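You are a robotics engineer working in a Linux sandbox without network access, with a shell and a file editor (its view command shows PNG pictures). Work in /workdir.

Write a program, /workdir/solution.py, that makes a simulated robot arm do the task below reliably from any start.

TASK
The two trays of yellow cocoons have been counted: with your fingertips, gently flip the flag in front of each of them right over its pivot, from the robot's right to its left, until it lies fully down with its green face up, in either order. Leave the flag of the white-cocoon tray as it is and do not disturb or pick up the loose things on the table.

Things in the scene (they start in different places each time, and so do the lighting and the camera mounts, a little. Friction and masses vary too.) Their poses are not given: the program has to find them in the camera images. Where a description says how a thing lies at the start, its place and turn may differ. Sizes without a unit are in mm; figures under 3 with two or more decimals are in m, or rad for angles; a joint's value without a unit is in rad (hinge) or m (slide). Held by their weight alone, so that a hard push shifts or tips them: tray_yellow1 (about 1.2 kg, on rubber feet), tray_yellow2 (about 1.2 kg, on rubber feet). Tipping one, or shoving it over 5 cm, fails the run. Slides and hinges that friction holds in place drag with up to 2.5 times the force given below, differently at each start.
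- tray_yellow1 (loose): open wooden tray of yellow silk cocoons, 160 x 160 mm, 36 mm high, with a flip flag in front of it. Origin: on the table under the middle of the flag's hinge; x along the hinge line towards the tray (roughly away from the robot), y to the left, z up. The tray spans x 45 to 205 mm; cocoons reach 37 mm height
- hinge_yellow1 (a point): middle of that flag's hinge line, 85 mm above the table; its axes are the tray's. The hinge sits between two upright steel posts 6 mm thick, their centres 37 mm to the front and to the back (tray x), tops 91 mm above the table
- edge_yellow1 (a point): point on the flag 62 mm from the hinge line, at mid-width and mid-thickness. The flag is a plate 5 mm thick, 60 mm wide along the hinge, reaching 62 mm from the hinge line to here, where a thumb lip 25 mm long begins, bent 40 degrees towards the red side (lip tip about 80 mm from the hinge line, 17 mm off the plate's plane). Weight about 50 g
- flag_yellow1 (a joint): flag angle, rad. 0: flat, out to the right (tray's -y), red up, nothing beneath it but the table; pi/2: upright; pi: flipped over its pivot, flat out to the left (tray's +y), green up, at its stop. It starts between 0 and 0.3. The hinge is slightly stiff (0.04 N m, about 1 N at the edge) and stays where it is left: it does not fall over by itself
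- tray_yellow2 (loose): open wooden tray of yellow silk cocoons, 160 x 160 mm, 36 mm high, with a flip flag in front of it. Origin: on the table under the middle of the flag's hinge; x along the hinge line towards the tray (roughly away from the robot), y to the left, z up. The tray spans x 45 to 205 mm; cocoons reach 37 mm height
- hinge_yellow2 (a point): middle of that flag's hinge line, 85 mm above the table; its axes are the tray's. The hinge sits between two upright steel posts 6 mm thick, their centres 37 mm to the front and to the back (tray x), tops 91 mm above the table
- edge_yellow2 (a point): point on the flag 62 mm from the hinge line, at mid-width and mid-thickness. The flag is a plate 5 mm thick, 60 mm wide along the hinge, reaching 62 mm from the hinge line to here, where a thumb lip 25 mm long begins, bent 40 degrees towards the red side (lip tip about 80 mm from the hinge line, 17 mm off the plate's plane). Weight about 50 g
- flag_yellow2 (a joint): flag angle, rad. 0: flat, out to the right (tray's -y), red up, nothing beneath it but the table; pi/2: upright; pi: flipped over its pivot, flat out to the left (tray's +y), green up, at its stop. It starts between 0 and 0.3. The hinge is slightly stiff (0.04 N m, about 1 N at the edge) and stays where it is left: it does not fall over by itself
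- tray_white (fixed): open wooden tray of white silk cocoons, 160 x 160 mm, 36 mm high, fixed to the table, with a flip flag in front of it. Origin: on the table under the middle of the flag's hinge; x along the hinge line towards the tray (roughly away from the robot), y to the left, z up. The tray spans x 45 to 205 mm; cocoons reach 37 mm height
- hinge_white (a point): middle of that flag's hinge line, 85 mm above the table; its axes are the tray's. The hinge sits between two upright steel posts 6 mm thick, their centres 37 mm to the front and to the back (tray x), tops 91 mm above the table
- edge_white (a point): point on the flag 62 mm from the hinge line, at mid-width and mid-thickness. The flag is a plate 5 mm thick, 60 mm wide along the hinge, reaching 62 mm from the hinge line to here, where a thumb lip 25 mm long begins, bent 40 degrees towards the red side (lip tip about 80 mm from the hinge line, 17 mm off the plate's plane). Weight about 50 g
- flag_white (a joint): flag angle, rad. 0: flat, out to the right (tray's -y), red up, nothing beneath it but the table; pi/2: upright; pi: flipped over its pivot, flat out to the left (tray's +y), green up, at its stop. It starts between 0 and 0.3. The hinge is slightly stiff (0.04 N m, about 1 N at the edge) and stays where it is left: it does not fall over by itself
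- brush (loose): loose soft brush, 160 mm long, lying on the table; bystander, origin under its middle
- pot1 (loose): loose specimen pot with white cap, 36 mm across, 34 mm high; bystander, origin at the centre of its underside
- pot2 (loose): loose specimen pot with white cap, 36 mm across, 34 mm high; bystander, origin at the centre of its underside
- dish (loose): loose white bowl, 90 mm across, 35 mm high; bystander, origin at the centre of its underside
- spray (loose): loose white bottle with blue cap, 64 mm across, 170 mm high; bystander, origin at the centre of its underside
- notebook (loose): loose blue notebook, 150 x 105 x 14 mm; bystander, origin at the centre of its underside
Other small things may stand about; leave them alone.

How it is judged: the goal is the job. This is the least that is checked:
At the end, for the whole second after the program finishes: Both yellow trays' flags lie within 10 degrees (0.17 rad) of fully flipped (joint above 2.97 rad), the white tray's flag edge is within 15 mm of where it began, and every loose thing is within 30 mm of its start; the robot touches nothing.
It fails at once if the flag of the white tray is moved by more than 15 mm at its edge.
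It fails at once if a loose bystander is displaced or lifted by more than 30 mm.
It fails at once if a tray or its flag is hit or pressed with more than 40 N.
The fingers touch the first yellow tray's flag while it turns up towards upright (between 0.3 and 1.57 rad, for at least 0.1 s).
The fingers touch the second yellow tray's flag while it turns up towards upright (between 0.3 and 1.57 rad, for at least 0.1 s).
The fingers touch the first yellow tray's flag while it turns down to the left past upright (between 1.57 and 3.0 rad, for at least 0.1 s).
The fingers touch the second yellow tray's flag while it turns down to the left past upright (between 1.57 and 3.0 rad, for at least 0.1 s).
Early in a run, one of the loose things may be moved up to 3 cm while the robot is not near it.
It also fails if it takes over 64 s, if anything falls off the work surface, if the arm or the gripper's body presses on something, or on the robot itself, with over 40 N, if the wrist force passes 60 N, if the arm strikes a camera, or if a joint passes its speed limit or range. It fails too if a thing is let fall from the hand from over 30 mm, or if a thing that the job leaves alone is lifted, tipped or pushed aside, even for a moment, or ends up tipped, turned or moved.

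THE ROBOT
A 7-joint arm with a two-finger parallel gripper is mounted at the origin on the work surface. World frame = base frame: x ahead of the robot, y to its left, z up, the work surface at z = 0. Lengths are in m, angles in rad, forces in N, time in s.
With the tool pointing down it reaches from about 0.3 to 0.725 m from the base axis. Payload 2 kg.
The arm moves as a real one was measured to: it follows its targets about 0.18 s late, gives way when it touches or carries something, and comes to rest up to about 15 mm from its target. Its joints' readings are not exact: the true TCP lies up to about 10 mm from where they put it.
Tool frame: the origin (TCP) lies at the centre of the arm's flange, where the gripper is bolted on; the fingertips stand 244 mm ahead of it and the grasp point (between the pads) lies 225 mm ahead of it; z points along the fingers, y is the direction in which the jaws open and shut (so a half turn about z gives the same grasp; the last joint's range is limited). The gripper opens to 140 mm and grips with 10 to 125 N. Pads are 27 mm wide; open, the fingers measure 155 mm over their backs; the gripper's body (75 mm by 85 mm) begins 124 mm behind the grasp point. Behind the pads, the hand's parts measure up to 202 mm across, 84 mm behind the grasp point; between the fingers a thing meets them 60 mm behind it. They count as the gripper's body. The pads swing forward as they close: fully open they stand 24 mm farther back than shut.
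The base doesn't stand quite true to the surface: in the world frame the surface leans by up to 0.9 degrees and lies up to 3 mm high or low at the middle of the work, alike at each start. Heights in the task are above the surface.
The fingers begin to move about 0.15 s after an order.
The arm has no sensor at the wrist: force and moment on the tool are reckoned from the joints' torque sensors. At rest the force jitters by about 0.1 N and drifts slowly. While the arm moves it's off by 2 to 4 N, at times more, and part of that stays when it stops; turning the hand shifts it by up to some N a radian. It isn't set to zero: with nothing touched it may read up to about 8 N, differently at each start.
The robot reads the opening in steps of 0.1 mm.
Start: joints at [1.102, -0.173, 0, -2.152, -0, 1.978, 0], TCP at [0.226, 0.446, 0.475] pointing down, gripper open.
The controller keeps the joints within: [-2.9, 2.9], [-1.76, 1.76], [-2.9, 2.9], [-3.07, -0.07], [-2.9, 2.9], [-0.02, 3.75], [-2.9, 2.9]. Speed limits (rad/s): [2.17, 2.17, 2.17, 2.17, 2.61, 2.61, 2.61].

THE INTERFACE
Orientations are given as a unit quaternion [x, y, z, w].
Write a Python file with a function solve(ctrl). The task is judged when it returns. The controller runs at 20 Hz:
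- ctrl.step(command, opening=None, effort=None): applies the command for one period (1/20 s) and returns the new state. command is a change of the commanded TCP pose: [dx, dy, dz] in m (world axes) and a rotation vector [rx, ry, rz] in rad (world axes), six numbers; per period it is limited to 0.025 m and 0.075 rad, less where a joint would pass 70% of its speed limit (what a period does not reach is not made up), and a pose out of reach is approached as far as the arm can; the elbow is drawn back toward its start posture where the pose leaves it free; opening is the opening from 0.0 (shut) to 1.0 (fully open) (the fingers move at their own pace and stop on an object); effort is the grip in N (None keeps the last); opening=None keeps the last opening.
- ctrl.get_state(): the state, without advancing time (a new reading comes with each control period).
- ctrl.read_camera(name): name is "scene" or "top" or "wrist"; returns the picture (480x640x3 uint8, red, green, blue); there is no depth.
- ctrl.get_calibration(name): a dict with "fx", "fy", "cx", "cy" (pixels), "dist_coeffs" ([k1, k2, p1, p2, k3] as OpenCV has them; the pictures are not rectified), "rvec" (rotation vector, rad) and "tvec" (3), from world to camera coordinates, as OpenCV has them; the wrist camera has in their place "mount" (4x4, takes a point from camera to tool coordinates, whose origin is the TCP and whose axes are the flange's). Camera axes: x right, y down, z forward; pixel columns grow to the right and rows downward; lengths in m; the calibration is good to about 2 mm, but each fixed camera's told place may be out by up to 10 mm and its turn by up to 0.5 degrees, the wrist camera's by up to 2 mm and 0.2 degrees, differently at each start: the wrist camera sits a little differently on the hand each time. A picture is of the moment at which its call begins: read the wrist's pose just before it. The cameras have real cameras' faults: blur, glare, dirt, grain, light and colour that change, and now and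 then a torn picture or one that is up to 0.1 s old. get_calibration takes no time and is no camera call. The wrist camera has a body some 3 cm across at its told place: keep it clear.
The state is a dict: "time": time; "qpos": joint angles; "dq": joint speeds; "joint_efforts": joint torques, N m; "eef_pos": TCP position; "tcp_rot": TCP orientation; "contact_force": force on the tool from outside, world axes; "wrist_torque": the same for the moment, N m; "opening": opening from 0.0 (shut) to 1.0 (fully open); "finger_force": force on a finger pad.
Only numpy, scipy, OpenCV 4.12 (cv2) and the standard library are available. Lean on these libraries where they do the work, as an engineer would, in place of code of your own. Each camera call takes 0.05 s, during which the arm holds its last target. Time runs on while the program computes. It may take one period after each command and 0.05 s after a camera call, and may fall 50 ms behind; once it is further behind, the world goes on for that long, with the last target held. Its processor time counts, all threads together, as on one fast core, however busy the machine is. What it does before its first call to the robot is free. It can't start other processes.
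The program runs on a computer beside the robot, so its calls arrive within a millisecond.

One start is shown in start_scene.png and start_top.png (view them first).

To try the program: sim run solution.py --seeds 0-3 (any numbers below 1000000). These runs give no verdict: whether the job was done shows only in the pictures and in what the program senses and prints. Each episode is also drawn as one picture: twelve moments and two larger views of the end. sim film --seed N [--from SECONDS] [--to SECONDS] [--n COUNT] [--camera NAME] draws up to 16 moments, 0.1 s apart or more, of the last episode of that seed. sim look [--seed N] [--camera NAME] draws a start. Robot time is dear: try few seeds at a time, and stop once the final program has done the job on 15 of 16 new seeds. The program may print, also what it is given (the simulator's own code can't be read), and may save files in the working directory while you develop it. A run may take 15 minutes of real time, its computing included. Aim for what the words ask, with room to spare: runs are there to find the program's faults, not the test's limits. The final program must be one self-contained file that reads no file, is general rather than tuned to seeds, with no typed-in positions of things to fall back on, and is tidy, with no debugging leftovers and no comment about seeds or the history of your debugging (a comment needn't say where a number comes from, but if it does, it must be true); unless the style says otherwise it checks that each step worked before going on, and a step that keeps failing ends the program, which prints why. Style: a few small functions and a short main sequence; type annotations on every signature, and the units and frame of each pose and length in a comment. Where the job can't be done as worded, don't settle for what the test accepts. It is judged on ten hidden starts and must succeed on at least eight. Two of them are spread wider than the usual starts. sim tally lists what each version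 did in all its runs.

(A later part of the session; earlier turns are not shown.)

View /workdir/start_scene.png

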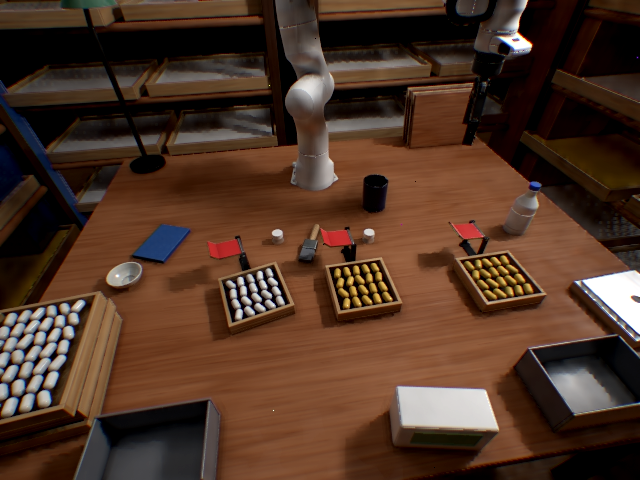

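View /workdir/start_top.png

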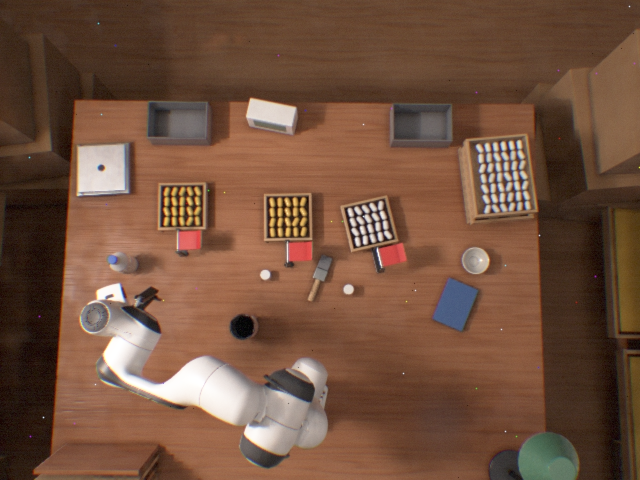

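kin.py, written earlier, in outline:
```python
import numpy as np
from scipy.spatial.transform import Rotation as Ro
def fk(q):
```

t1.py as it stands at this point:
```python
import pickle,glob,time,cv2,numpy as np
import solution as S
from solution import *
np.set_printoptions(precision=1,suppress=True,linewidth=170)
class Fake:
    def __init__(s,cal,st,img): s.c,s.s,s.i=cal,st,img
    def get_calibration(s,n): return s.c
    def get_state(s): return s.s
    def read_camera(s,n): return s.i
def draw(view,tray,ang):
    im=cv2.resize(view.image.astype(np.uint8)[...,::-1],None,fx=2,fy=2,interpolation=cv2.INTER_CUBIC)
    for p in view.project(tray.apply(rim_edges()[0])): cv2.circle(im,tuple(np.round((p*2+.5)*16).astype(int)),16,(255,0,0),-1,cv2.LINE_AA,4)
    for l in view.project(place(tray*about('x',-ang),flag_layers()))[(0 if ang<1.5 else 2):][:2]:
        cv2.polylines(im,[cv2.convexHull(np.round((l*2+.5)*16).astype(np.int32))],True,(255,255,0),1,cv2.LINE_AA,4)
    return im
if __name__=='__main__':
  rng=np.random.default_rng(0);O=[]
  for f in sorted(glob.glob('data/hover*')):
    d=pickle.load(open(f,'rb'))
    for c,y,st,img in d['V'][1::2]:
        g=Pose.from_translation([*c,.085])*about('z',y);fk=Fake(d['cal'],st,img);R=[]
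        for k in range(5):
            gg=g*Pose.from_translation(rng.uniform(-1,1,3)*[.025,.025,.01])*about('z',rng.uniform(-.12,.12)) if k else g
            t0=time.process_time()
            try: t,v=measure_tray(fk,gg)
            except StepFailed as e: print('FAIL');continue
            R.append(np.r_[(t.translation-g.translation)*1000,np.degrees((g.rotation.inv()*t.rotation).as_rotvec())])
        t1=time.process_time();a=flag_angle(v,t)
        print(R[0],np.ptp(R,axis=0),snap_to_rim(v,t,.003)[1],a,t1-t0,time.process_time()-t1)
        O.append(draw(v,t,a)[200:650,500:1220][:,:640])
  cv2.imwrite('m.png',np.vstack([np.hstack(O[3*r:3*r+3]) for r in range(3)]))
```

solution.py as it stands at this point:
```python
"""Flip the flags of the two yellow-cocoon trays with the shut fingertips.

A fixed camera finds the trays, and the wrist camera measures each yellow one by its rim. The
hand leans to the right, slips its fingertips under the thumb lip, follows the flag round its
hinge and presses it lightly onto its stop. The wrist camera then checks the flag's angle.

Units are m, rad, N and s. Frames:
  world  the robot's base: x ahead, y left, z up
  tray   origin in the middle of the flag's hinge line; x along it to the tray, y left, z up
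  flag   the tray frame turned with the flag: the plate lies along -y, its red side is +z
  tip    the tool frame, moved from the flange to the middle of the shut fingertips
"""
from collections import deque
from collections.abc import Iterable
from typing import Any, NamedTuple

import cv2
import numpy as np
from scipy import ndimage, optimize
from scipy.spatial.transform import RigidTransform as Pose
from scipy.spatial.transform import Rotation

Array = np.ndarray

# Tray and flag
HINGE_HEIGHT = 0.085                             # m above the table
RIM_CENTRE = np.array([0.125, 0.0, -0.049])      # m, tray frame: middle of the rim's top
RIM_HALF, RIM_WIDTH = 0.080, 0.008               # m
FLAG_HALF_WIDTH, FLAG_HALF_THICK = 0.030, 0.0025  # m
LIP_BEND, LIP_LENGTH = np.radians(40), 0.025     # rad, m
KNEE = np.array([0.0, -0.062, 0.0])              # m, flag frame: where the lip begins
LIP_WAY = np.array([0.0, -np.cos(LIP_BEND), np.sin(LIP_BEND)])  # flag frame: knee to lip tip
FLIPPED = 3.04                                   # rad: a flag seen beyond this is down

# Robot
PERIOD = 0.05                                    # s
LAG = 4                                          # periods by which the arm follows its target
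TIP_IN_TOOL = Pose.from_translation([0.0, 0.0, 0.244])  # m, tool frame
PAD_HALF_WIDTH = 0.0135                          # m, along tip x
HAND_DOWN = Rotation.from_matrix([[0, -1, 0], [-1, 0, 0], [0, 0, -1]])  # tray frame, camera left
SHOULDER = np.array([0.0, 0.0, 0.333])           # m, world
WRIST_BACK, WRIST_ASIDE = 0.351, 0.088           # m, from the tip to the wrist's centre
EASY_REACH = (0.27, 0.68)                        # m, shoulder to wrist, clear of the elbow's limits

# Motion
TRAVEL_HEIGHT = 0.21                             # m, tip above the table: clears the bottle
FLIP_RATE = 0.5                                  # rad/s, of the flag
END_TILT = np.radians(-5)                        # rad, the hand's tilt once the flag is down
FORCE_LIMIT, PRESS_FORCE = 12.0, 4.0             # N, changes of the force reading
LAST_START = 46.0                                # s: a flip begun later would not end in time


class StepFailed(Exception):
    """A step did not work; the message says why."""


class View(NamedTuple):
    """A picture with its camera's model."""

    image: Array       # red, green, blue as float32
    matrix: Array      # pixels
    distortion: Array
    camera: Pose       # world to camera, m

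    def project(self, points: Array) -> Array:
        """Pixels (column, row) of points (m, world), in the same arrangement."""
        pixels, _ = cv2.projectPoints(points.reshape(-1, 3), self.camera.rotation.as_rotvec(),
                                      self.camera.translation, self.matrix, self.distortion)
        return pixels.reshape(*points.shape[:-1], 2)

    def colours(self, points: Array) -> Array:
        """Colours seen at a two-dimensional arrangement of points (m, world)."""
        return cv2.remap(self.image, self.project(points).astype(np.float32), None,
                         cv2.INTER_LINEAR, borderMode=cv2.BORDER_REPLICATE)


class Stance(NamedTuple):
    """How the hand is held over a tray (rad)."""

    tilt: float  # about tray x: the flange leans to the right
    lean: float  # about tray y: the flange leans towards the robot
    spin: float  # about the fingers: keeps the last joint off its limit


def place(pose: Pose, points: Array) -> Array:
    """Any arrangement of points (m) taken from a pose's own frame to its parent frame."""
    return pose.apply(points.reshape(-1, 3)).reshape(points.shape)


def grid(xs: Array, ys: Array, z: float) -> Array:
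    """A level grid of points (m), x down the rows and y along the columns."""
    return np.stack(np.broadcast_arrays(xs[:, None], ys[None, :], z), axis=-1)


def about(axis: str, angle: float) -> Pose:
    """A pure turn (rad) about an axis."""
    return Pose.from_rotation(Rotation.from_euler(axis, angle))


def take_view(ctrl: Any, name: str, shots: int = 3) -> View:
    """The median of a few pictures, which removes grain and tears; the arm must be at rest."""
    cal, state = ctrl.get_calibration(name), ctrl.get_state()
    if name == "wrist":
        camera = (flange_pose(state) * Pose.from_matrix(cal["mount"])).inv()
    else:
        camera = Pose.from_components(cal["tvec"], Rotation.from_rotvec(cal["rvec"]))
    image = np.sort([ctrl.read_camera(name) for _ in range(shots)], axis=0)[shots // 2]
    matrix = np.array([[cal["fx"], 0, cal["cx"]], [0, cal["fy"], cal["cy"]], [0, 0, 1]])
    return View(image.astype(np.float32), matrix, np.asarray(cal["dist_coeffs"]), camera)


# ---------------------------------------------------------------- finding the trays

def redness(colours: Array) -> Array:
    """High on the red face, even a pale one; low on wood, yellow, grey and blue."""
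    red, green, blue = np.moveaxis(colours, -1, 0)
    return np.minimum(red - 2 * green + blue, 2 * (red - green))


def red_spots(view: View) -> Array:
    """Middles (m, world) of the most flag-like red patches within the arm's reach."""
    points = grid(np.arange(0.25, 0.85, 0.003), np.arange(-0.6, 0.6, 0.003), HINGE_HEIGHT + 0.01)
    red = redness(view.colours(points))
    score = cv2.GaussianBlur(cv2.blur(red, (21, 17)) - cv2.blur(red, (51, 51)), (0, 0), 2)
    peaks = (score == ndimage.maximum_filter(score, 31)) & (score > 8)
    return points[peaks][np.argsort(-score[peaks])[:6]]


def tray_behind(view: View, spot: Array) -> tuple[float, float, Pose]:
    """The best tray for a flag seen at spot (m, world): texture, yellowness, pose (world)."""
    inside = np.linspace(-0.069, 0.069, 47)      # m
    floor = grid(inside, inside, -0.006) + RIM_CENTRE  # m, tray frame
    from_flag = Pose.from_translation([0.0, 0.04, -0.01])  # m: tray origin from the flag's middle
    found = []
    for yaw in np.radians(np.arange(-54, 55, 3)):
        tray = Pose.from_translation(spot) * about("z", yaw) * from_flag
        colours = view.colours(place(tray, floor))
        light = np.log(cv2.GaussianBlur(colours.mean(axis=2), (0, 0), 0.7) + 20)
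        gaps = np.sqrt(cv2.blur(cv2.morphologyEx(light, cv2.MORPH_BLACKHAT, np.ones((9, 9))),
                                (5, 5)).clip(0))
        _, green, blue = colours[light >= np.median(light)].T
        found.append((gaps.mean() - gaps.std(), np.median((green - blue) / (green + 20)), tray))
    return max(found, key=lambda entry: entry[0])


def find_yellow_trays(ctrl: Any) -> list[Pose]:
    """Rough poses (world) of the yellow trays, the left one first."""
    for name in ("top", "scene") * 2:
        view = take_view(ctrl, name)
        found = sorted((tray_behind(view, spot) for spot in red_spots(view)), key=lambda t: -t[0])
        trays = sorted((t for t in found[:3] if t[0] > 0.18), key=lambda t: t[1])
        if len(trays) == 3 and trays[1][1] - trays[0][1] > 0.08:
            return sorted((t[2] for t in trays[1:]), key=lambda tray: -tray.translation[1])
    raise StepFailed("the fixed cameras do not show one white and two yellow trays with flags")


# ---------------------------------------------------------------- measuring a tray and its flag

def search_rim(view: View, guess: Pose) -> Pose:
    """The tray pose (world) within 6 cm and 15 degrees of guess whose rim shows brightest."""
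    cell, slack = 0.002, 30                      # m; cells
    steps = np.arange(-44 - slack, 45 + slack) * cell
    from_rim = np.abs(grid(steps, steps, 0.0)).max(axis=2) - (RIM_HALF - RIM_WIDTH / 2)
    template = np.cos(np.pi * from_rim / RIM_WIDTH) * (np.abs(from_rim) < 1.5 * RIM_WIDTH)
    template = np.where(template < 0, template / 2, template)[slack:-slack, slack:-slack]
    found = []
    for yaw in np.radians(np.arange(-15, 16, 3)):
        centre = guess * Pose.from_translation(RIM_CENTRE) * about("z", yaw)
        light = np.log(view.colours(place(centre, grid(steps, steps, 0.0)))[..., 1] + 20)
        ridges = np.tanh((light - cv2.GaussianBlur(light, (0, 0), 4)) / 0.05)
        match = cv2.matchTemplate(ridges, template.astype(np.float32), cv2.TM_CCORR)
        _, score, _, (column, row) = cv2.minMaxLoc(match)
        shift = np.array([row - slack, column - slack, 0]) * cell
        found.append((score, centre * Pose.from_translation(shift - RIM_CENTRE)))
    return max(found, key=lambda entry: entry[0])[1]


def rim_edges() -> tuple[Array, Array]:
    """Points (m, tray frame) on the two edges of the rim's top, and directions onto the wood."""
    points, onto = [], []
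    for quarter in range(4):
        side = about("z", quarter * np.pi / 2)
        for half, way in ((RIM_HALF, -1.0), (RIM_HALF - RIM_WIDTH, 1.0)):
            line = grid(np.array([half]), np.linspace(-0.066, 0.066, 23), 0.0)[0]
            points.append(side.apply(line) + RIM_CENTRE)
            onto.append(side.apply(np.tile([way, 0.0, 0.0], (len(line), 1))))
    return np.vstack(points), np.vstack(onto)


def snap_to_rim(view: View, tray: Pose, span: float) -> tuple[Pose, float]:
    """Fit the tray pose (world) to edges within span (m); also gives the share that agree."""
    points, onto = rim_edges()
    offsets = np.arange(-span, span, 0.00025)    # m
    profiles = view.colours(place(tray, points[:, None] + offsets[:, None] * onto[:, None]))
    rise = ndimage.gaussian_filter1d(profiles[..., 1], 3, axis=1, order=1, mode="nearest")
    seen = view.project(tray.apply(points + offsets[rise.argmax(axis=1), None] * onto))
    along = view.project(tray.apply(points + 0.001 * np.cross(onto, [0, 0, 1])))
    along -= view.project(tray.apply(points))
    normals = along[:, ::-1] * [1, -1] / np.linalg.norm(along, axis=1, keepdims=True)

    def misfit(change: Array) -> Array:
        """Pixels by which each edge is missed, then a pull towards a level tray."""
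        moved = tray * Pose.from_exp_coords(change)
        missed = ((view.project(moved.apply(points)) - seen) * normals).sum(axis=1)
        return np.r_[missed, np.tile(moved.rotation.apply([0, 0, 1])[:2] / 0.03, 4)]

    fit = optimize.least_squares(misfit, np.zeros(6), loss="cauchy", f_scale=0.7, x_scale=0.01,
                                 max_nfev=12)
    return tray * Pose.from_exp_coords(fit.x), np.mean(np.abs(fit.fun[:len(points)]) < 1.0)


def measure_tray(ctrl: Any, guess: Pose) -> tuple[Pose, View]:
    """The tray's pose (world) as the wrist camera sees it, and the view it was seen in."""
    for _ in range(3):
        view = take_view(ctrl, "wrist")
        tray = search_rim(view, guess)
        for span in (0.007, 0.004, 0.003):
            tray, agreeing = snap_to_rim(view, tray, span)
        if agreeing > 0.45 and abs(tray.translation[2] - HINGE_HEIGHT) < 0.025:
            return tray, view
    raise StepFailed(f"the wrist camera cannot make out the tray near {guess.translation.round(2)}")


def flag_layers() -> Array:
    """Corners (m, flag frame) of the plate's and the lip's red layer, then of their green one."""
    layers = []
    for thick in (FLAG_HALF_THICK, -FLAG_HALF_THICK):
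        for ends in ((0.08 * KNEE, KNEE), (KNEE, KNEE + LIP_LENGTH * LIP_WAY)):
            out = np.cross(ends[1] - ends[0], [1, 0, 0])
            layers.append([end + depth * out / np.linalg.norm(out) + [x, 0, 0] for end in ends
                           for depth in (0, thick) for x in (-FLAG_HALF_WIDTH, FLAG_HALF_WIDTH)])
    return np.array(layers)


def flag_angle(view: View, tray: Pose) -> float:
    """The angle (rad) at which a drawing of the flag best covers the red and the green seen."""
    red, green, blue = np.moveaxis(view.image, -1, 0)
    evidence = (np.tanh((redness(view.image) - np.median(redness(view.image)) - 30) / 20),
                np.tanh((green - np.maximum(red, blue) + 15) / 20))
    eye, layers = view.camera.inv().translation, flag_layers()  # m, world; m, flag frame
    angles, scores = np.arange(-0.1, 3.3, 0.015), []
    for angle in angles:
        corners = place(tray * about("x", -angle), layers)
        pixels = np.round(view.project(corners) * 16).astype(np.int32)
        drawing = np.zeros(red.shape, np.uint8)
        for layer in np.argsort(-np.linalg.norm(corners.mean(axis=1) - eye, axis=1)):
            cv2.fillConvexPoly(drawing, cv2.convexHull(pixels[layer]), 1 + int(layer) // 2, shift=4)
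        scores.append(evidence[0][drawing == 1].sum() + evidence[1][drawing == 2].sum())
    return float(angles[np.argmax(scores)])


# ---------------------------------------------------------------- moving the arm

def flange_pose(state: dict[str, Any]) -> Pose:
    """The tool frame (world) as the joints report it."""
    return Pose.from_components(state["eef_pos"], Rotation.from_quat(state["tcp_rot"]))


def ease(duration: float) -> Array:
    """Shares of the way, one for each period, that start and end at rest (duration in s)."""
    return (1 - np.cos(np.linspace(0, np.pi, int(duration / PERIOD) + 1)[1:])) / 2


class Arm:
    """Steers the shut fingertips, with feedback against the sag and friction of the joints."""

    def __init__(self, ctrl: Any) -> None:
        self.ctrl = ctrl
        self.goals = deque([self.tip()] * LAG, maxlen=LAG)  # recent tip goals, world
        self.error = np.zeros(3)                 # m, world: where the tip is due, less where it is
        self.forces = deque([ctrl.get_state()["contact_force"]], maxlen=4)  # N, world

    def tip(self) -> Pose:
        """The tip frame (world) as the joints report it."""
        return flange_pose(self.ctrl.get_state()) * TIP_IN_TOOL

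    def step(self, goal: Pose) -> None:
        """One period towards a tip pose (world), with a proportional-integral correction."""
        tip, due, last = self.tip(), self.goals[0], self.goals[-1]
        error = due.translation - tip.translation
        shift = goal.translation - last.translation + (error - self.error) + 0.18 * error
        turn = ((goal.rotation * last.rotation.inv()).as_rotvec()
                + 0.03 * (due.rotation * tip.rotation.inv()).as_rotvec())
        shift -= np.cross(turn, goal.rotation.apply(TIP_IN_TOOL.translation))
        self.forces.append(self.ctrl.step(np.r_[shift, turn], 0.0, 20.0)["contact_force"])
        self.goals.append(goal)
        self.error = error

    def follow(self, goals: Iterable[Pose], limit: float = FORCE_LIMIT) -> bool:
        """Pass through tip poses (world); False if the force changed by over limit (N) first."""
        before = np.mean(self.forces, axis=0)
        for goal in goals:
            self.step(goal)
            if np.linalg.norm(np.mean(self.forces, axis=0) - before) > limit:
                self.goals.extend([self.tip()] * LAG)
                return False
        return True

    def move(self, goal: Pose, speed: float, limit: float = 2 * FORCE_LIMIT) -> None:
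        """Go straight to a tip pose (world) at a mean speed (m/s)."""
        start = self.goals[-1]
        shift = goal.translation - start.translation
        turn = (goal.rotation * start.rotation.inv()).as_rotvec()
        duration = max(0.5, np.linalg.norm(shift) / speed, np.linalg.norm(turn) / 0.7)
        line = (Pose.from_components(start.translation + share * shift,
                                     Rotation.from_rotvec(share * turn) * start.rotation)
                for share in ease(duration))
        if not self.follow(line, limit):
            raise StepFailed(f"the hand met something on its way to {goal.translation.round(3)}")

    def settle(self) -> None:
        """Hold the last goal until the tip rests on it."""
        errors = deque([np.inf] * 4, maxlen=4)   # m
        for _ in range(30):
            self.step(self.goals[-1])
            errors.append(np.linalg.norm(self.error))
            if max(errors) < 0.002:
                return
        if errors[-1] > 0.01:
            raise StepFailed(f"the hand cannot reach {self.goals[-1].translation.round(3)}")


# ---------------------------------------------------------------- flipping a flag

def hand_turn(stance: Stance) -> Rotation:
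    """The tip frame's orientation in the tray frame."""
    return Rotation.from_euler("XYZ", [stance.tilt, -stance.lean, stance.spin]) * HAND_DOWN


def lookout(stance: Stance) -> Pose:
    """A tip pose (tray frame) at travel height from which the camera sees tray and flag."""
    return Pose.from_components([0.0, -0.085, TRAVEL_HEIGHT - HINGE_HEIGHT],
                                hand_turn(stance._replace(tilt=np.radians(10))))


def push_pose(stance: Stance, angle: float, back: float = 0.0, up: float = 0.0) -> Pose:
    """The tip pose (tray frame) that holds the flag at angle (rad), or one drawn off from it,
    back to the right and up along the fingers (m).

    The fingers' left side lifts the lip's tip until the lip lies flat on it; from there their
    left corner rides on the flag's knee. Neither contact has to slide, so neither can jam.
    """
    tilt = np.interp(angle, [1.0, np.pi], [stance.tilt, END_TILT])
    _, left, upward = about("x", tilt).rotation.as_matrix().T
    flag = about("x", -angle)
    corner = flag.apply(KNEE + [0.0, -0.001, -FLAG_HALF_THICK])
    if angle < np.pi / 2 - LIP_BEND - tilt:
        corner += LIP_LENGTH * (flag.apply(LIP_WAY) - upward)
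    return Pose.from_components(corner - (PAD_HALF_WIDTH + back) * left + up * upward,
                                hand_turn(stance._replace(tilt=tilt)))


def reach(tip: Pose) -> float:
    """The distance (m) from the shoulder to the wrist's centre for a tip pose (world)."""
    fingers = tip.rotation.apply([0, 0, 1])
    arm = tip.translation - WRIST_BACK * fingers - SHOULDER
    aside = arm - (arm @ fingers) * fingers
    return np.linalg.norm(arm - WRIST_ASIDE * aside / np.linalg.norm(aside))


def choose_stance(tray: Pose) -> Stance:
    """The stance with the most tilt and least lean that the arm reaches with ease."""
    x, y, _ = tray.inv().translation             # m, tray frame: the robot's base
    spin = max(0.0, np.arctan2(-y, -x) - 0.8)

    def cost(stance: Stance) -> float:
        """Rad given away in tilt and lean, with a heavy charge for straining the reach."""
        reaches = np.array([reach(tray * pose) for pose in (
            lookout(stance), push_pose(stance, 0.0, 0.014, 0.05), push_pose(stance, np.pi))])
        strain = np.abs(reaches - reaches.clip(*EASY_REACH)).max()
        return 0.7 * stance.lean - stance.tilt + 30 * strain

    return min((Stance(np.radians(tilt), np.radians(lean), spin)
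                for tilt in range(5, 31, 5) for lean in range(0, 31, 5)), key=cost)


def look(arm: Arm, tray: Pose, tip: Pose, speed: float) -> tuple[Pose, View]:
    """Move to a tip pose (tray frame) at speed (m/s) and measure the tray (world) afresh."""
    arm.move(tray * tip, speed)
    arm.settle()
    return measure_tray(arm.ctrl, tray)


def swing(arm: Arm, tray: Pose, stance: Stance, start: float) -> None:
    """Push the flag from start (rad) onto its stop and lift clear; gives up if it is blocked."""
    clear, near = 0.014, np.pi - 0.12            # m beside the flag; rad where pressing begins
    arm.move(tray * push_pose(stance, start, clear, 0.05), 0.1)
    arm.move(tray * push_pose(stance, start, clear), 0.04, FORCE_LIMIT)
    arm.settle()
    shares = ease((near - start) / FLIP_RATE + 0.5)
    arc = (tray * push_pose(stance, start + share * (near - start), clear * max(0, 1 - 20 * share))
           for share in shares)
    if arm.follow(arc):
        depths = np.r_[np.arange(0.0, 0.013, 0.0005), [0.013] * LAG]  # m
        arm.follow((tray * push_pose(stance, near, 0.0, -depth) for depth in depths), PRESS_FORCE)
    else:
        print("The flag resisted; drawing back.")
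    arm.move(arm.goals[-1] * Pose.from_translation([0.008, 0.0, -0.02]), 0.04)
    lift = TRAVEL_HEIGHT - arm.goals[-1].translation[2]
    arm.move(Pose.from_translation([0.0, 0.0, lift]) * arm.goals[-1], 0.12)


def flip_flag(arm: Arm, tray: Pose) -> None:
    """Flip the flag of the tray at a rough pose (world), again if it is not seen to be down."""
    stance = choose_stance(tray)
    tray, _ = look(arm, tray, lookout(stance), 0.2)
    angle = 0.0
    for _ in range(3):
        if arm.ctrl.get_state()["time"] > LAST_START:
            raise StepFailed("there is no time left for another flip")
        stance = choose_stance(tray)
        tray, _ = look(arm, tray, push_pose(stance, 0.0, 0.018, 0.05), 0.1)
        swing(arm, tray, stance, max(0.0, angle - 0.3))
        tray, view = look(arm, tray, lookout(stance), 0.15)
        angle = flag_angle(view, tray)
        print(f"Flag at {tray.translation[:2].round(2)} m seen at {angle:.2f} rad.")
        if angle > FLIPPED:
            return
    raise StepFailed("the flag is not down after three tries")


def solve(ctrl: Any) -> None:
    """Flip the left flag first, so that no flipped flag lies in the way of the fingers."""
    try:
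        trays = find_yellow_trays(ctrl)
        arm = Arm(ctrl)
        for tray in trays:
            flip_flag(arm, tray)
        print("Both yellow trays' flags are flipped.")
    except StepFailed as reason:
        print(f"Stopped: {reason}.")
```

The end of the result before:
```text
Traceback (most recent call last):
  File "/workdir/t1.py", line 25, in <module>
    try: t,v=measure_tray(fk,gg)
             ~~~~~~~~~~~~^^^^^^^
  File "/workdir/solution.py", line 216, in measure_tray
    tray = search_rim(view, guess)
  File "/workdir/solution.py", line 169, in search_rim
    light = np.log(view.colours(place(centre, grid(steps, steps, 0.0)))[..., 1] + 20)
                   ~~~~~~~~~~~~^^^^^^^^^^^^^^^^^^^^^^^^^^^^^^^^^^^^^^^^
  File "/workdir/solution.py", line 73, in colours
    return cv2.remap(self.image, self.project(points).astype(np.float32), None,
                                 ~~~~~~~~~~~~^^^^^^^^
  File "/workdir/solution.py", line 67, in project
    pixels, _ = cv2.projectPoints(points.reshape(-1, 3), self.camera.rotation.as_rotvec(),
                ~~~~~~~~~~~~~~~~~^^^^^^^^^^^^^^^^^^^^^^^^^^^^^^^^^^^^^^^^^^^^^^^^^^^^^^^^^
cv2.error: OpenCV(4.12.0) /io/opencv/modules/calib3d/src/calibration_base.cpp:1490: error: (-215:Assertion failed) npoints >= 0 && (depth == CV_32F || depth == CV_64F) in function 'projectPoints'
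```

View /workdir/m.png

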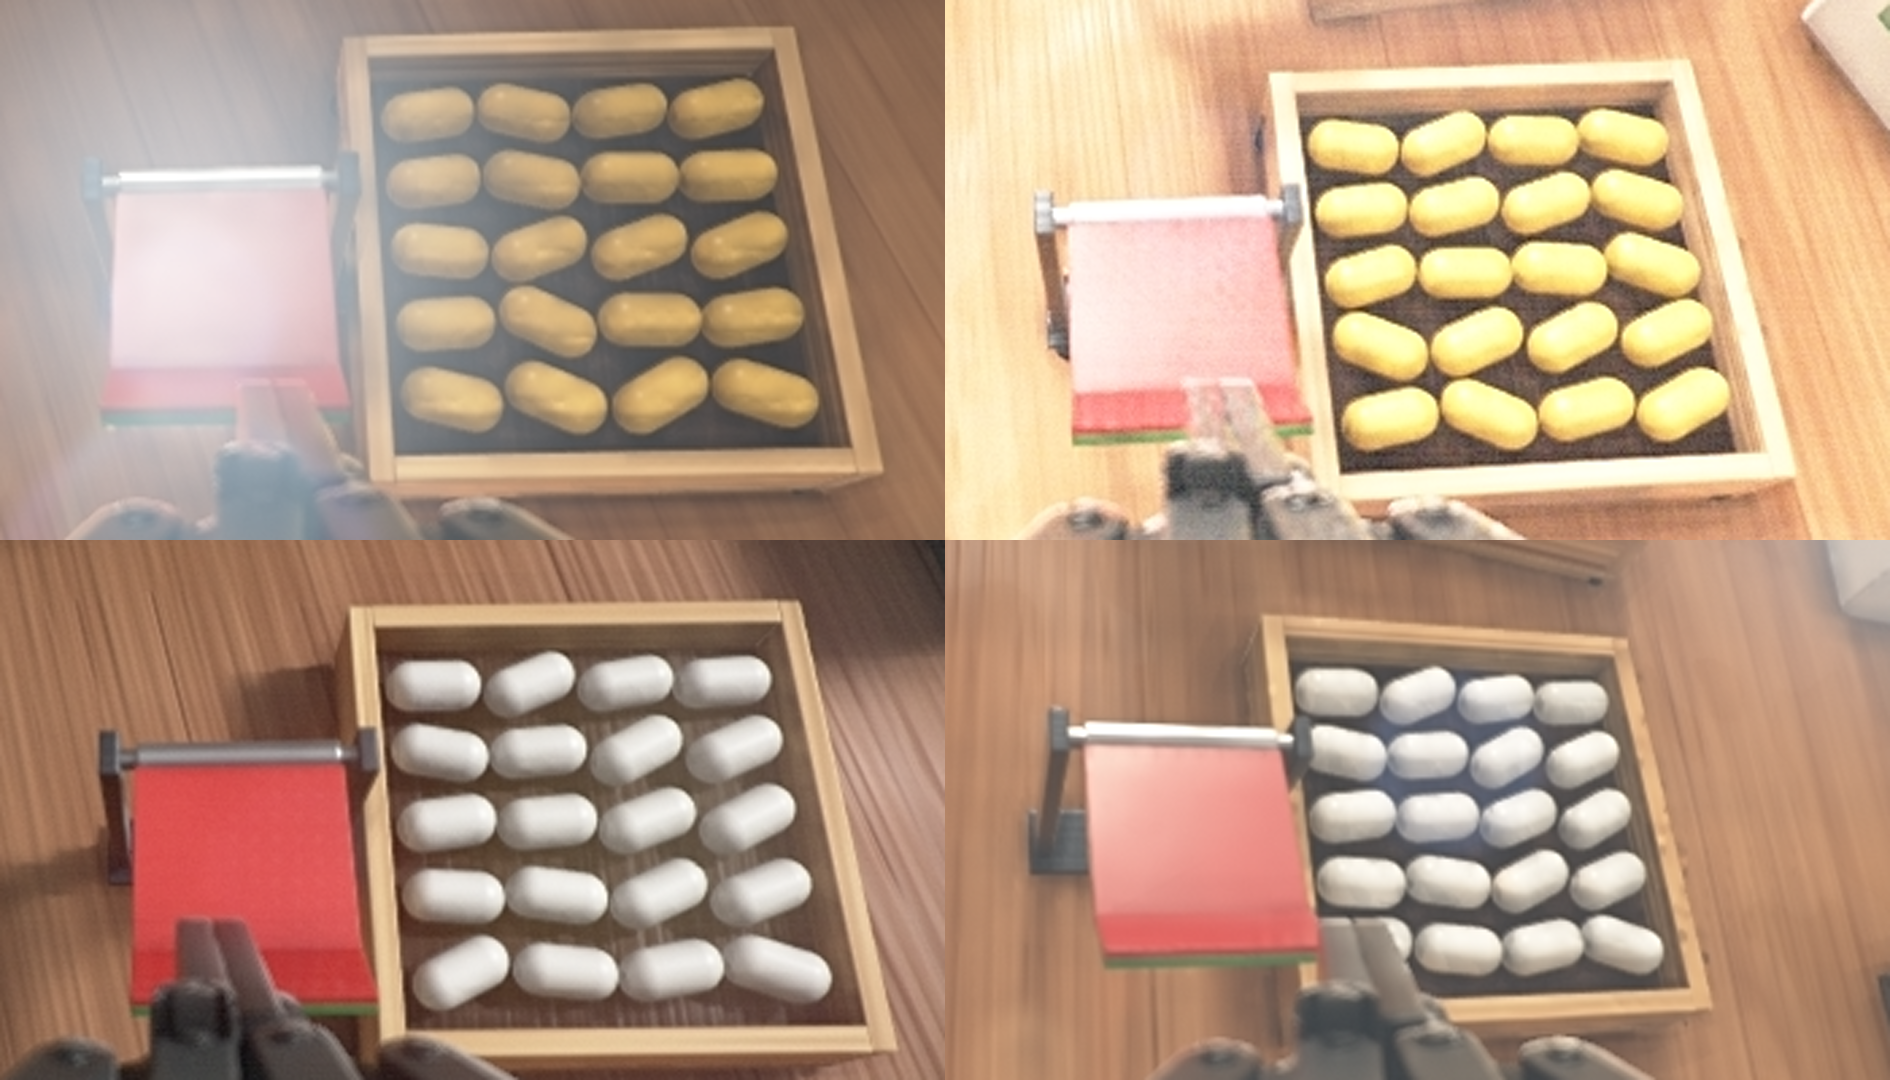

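```bash
cd /workdir; python3 - <<'E'
s=open('solution.py').read()
s=s.replace("""        pixels, _ = cv2.projectPoints(points.reshape(-1, 3), self.camera.rotation.as_rotvec(),
                                      self.camera.translation, self.matrix, self.distortion)
""","""        pixels, _ = cv2.projectPoints(points.reshape(-1, 1, 3), self.camera.rotation.as_rotvec(),
                                      self.camera.translation, self.matrix, self.distortion)
""")
open('solution.py','w').write(s)
E
OMP_NUM_THREADS=1 python3 t1.py
```

View /workdir/m.png

```text
[-10.   -9.6   6.5  -0.1  -0.6  -0.2] [ 2.2 45.4 12.6  0.7  2.7  0.1] 0.9836956521739131 1.64 0.10585521099999995 0.09413471299999998
[-14.2 -13.3  -0.4  -0.9   0.4   0.3] [0.  0.2 0.2 0.  0.  0. ] 0.9293478260869565 0.13999999999999999 0.10393853999999991 0.09169117999999998
[-17.5 -12.3  -1.6  -0.5   1.2  -0.8] [0.  0.1 0.1 0.  0.  0. ] 0.8478260869565217 0.215 0.10816576300000014 0.09770575500000023
[-4.  -5.9  2.3 -0.7  0.  -2. ] [0.  0.  0.2 0.  0.1 0. ] 0.9728260869565217 0.06499999999999997 0.10205797799999994 0.0916888509999998
[ -8.1 -17.5   0.9  -0.9   0.4   2.9] [0.  0.  0.2 0.  0.  0. ] 0.9565217391304348 0.22999999999999995 0.1035729889999999 0.09151020100000018
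[-9.8 -8.7 -1.5 -0.4  1.2  0. ] [0.1 0.3 0.3 0.1 0.  0.1] 0.7717391304347826 0.06499999999999997 0.1279782380000003 0.10114055799999999
[ 10.  -27.8   5.3  -0.3  -0.2  -0.1] [0.  0.1 0.2 0.  0.  0. ] 0.9836956521739131 0.17 0.09708865499999941 0.09117509000000013
[  9.2 -38.1   0.6  -0.8   0.6   1.8] [0.  0.  0.1 0.  0.  0. ] 0.8967391304347826 0.26 0.10308416900000061 0.0918503709999996
[  1.5 -27.5  -1.1  -0.7   1.4  -1.6] [0.2 0.5 0.4 0.1 0.1 0.1] 0.7771739130434783 0.095 0.11611632999999966 0.10151923800000073
```

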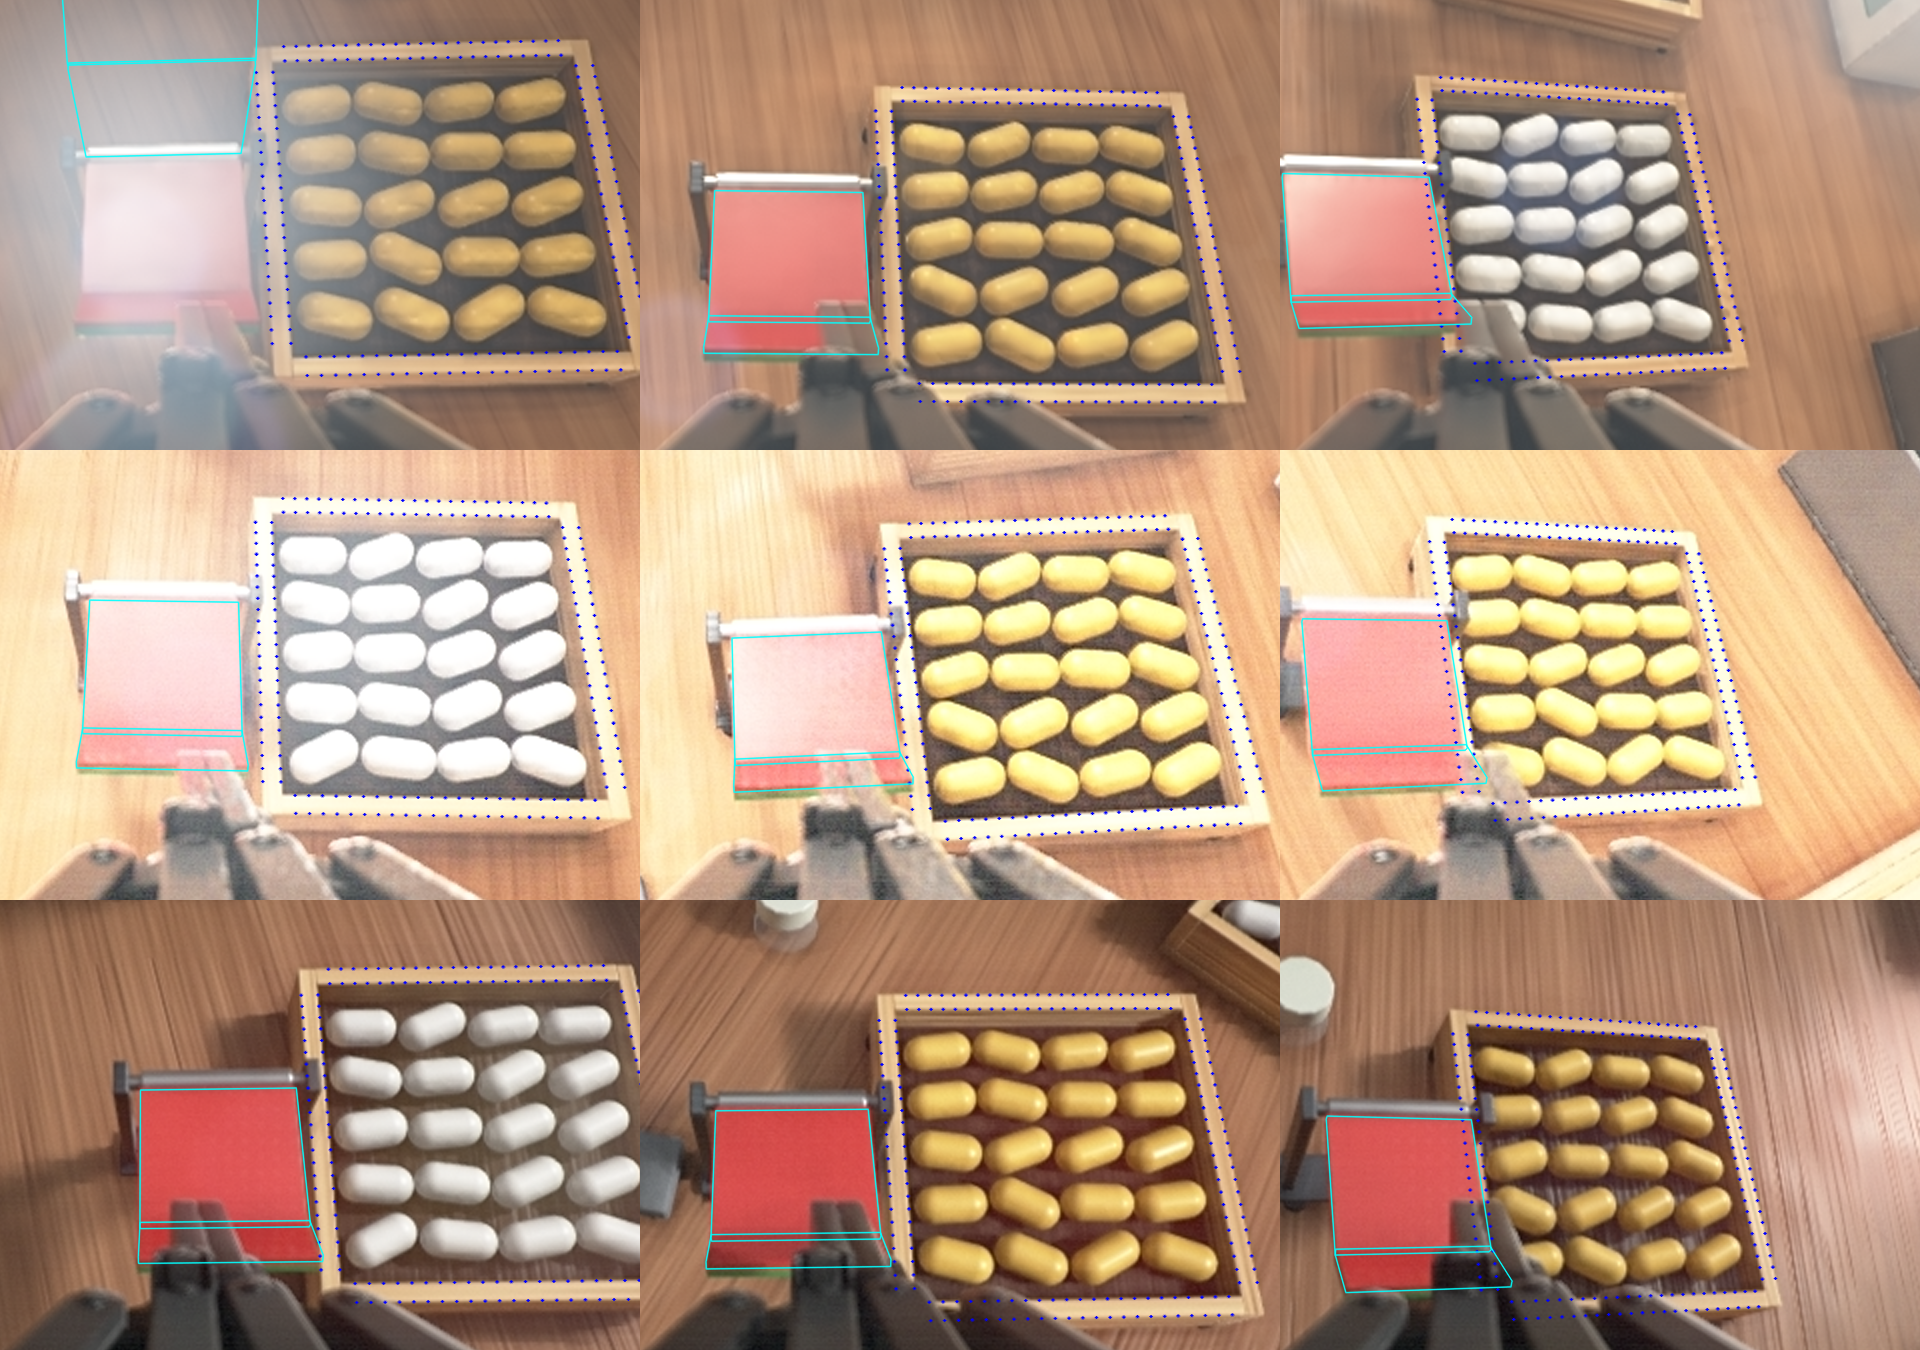

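```bash
cd /workdir; python3 - <<'E'
s=open('solution.py').read()
s=s.replace("within 6 cm and 15","within 8 cm and 15").replace("cell, slack = 0.002, 30 ","cell, slack = 0.002, 40 ")
s=s.replace('''    """Fit the tray pose (world) to edges within span (m); also gives the share that agree."""''',
'''    """Fit the tray pose (world) to the edges within span (m) of its rim. Also gives the share
    of edge points that agree on the third-best side: one side may be hidden."""''')
s=s.replace('''    return tray * Pose.from_exp_coords(fit.x), np.mean(np.abs(fit.fun[:len(points)]) < 1.0)
''','''    agreeing = (np.abs(fit.fun[:len(points)]) < 1.0).reshape(4, -1).mean(axis=1)
    return tray * Pose.from_exp_coords(fit.x), np.sort(agreeing)[1]
''')
s=s.replace('''    for _ in range(3):
        view = take_view(ctrl, "wrist")
        tray = search_rim(view, guess)
''','''    for rise in (0.0, 0.01, -0.01, 0.0):         # m: the guessed height may be out
        view = take_view(ctrl, "wrist")
        tray = search_rim(view, Pose.from_translation([0.0, 0.0, rise]) * guess)
''').replace("agreeing > 0.45","agreeing > 0.5")
s=s.replace("np.maximum(red, blue) + 15) / 20","np.maximum(red, blue)) / 20").replace("- 30) / 20","- 20) / 20")
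s=s.replace('''    tray, _ = look(arm, tray, lookout(stance), 0.2)
    angle''','''    tray, _ = look(arm, rough, lookout(stance), 0.2)
    if np.linalg.norm(tray.translation - rough.translation) > 0.04:
        tray, _ = look(arm, tray, lookout(stance), 0.1)
    angle''').replace('''def flip_flag(arm: Arm, tray: Pose) -> None:
    """Flip the flag of the tray at a rough pose (world), again if it is not seen to be down."""
    stance = choose_stance(tray)''','''def flip_flag(arm: Arm, rough: Pose) -> None:
    """Flip the flag of the tray at a rough pose (world), again if it is not seen to be down."""
    stance = choose_stance(rough)''')
open('solution.py','w').write(s)
E
sed -i 's/range(5)/range(12)/; s/\[.025,.025,.01\]/[.03,.03,.01]/' t1.py; OMP_NUM_THREADS=1 python3 t1.py
cat > t2.py <<'E'
import pickle,glob,numpy as np,cv2
from solution import *
from t1 import Fake
import kin
np.set_printoptions(precision=2,suppress=True,linewidth=170)
d=pickle.load(open(sorted(glob.glob('data/hover*'))[2],'rb'));c,y,st,img=d['V'][0]
v=take_view(Fake(d['cal'],st,img),'wrist');print('tip px',v.project(flange_pose(st).apply([[-.0135,.0065,.244],[-.0135,-.0065,.244]])))
A=np.load('poses.npy')
E=np.array([[.66,-.36,.3],[.66,-.36,-.5],[.74,0,0],[.62,.4,-.55],[.36,.36,-.55],[.34,0,0],[.34,-.2,.5],[.55,-.4,.6],[.36,.3,.6],[.4,.42,-.7],[.36,-.4,.6]])
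for i,(x,y,psi) in enumerate(np.vstack([A,E])):
    T=Pose.from_translation([x,y,.085])*about('z',psi);s=choose_stance(T)
    P=[lookout(s),push_pose(s,0,.018,.05),push_pose(s,0,.014)]+[push_pose(s,a) for a in np.linspace(0,np.pi,12)]+[push_pose(s,np.pi,0,.125),lookout(s)]
    q=kin.Q0.copy();q[0]=np.arctan2(y,x);q[6]=1.3;Q=[];er=[]
    for p in P:
        f=T*p*TIP_IN_TOOL.inv();q,e=kin.ik(f.translation,f.rotation.as_matrix(),q,25);Q.append(q);er.append(e)
    Q=np.array(Q);m=np.minimum(Q-kin.LO,kin.HI-Q).min(0)
    if i>=len(A) or s.tilt<.5 or m.min()<.3 or max(er)>.001: print(i//3,np.array([x,y,psi]),np.degrees(s),'err %.3f'%max(er),'margin',m,'q4max %.2f q6max %.2f'%(Q[:,3].max(),Q[:,5].max()))
D=[]
for k,t in enumerate(A.reshape(-1,3,3)):
    t=t[np.argsort(-t[:,1])];T=[Pose.from_translation([x,y,.085])*about('z',p) for x,y,p in t]
    for a,b in zip(T,T[1:]): D.append([k,*(a.inv()*b).translation[:2]*1000,*(b.inv()*a).translation[:2]*1000,np.linalg.norm((a.inv()*b).translation)*1000])
D=np.array(D);print(D[np.argsort(D[:,-1])][:10])
E
OMP_NUM_THREADS=1 python3 t2.py
```

```text
[-10.   -9.6   6.5  -0.1  -0.6  -0.2] [0.  0.1 0.2 0.  0.  0. ] 1.0 1.13 0.1279600089999997 0.099298836
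[-14.2 -13.3  -0.4  -0.9   0.4   0.3] [0.  0.1 0.3 0.  0.1 0. ] 0.8695652173913043 0.13999999999999999 0.1340152830000001 0.10316751900000032
[-17.5 -12.3  -1.6  -0.5   1.2  -0.8] [0.1 0.2 0.1 0.1 0.  0.1] 0.782608695652174 0.215 0.13575033300000072 0.10805368299999962
[-4.  -5.9  2.3 -0.7  0.  -2. ] [0.  0.1 0.3 0.  0.1 0. ] 1.0 0.07999999999999999 0.1299182400000003 0.10123938699999968
[ -8.1 -17.5   0.9  -0.9   0.4   2.9] [0.1 0.2 0.2 0.  0.  0. ] 0.9347826086956522 0.22999999999999995 0.12723443800000034 0.10021166699999995
[-9.8 -8.7 -1.5 -0.4  1.2  0. ] [0.2 0.3 0.5 0.1 0.1 0.1] 0.6086956521739131 0.06499999999999997 0.1413844089999987 0.10688457200000023
[ 10.  -27.8   5.3  -0.3  -0.2  -0.1] [0.  0.1 0.2 0.  0.  0. ] 0.9782608695652174 0.17 0.14931382500000012 0.09962055699999972
[  9.2 -38.1   0.6  -0.8   0.6   1.8] [0.1 0.1 0.1 0.  0.  0. ] 0.8478260869565217 0.275 0.13096471100000073 0.09862887599999937
[  1.5 -27.5  -1.1  -0.7   1.4  -1.6] [0.3 0.5 0.5 0.1 0.2 0.1] 0.5652173913043478 0.095 0.14191174000000117 0.1086018640000006
tip px [[338.21 246.77]
 [360.4  246.77]]
2 [ 0.4   0.35 -0.33] [20.    0.   14.13] err 0.000 margin [2.11 1.34 2.87 0.25 2.28 0.99 0.44] q4max -1.75 q6max 2.76
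6 [ 0.48 -0.32  0.24] [15.  0.  0.] err 0.000 margin [2.12 1.03 2.89 0.79 2.75 1.35 2.01] q4max -1.16 q6max 2.40
9 [ 0.42 -0.35  0.28] [20.  5.  0.] err 0.000 margin [1.99 1.01 2.89 0.61 2.68 1.23 2.26] q4max -1.13 q6max 2.52
16 [ 0.46 -0.25  0.42] [25.  5.  0.] err 0.000 margin [2.15 1.   2.89 0.54 2.64 1.22 2.19] q4max -1.15 q6max 2.53
27 [ 0.54 -0.34  0.24] [20. 20.  0.] err 0.000 margin [2.01 0.94 2.89 0.71 2.41 1.04 2.36] q4max -1.08 q6max 2.71
32 [ 0.63 -0.27  0.51] [10. 30.  0.] err 0.000 margin [2.19 0.96 2.89 0.86 2.03 1.12 2.66] q4max -1.16 q6max 2.63
33 [ 0.48 -0.34  0.1 ] [20.  5.  0.] err 0.000 margin [2.02 1.   2.89 0.76 2.62 1.26 1.95] q4max -1.14 q6max 2.49
42 [ 0.66 -0.36  0.3 ] [ 5. 30.  0.] err 0.000 margin [2.12 0.89 2.89 0.91 2.11 1.07 2.49] q4max -0.98 q6max 2.68
42 [ 0.66 -0.36 -0.5 ] [30. 10.  0.] err 0.000 margin [2.01 0.97 2.89 1.14 2.28 1.46 1.15] q4max -1.21 q6max 2.29
42 [0.74 0.   0.  ] [30. 10.  0.] err 0.000 margin [2.51 1.01 2.89 1.22 2.27 1.43 1.15] q4max -1.29 q6max 2.32
43 [ 0.62  0.4  -0.55] [30.  25.  18.5] err 0.002 margin [2.11 0.88 2.71 0.68 1.09 0.68 0.  ] q4max -0.75 q6max 3.07
43 [ 0.36  0.36 -0.55] [10.    0.   30.68] err 0.000 margin [2.08 1.2  2.88 0.22 2.78 1.09 0.49] q4max -1.82 q6max 2.66
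43 [0.34 0.   0.  ] [30.  0.  0.] err 0.000 margin [2.24 1.12 2.81 0.25 2.4  1.42 1.04] q4max -2.48 q6max 2.33
44 [ 0.34 -0.2   0.5 ] [30.  0.  0.] err 0.000 margin [2.14 1.01 2.88 0.18 2.73 1.32 2.2 ] q4max -1.63 q6max 2.43
44 [ 0.55 -0.4   0.6 ] [ 5. 30.  0.] err 0.000 margin [1.99 0.79 2.89 0.55 2.13 1.37 2.48] q4max -0.62 q6max 2.38
44 [0.36 0.3  0.6 ] [30.  0.  0.] err 0.000 margin [2.03 1.53 2.86 0.65 2.32 1.42 1.  ] q4max -2.22 q6max 2.33
45 [ 0.4   0.42 -0.7 ] [20.    0.   40.67] err 0.000 margin [2.08 1.33 2.88 0.21 2.77 0.78 0.52] q4max -1.48 q6max 2.97
45 [ 0.36 -0.4   0.6 ] [15.  0.  0.] err 0.000 margin [2.02 1.04 2.9  0.57 2.87 1.27 2.73] q4max -1.16 q6max 2.48
[[   3.     -4.69 -164.63  -67.96  150.02  164.7 ]
 [  21.    -20.39 -167.39  -60.58  157.37  168.63]
 [   0.    -47.24 -185.08    7.73  190.85  191.01]
 [  21.     12.35 -191.81  -12.35  191.81  192.21]
 [  38.    -75.55 -186.48   75.55  186.48  201.2 ]
 [  15.   -152.22 -139.41   72.34  193.32  206.41]
 [   8.     66.79 -195.76 -158.07  133.4   206.84]
 [  33.     86.32 -201.87 -126.4   179.52  219.55]
 [  18.     54.11 -214.22  -46.6   215.98  220.95]
 [  35.      1.03 -224.42  -55.29  217.5   224.42]]
```

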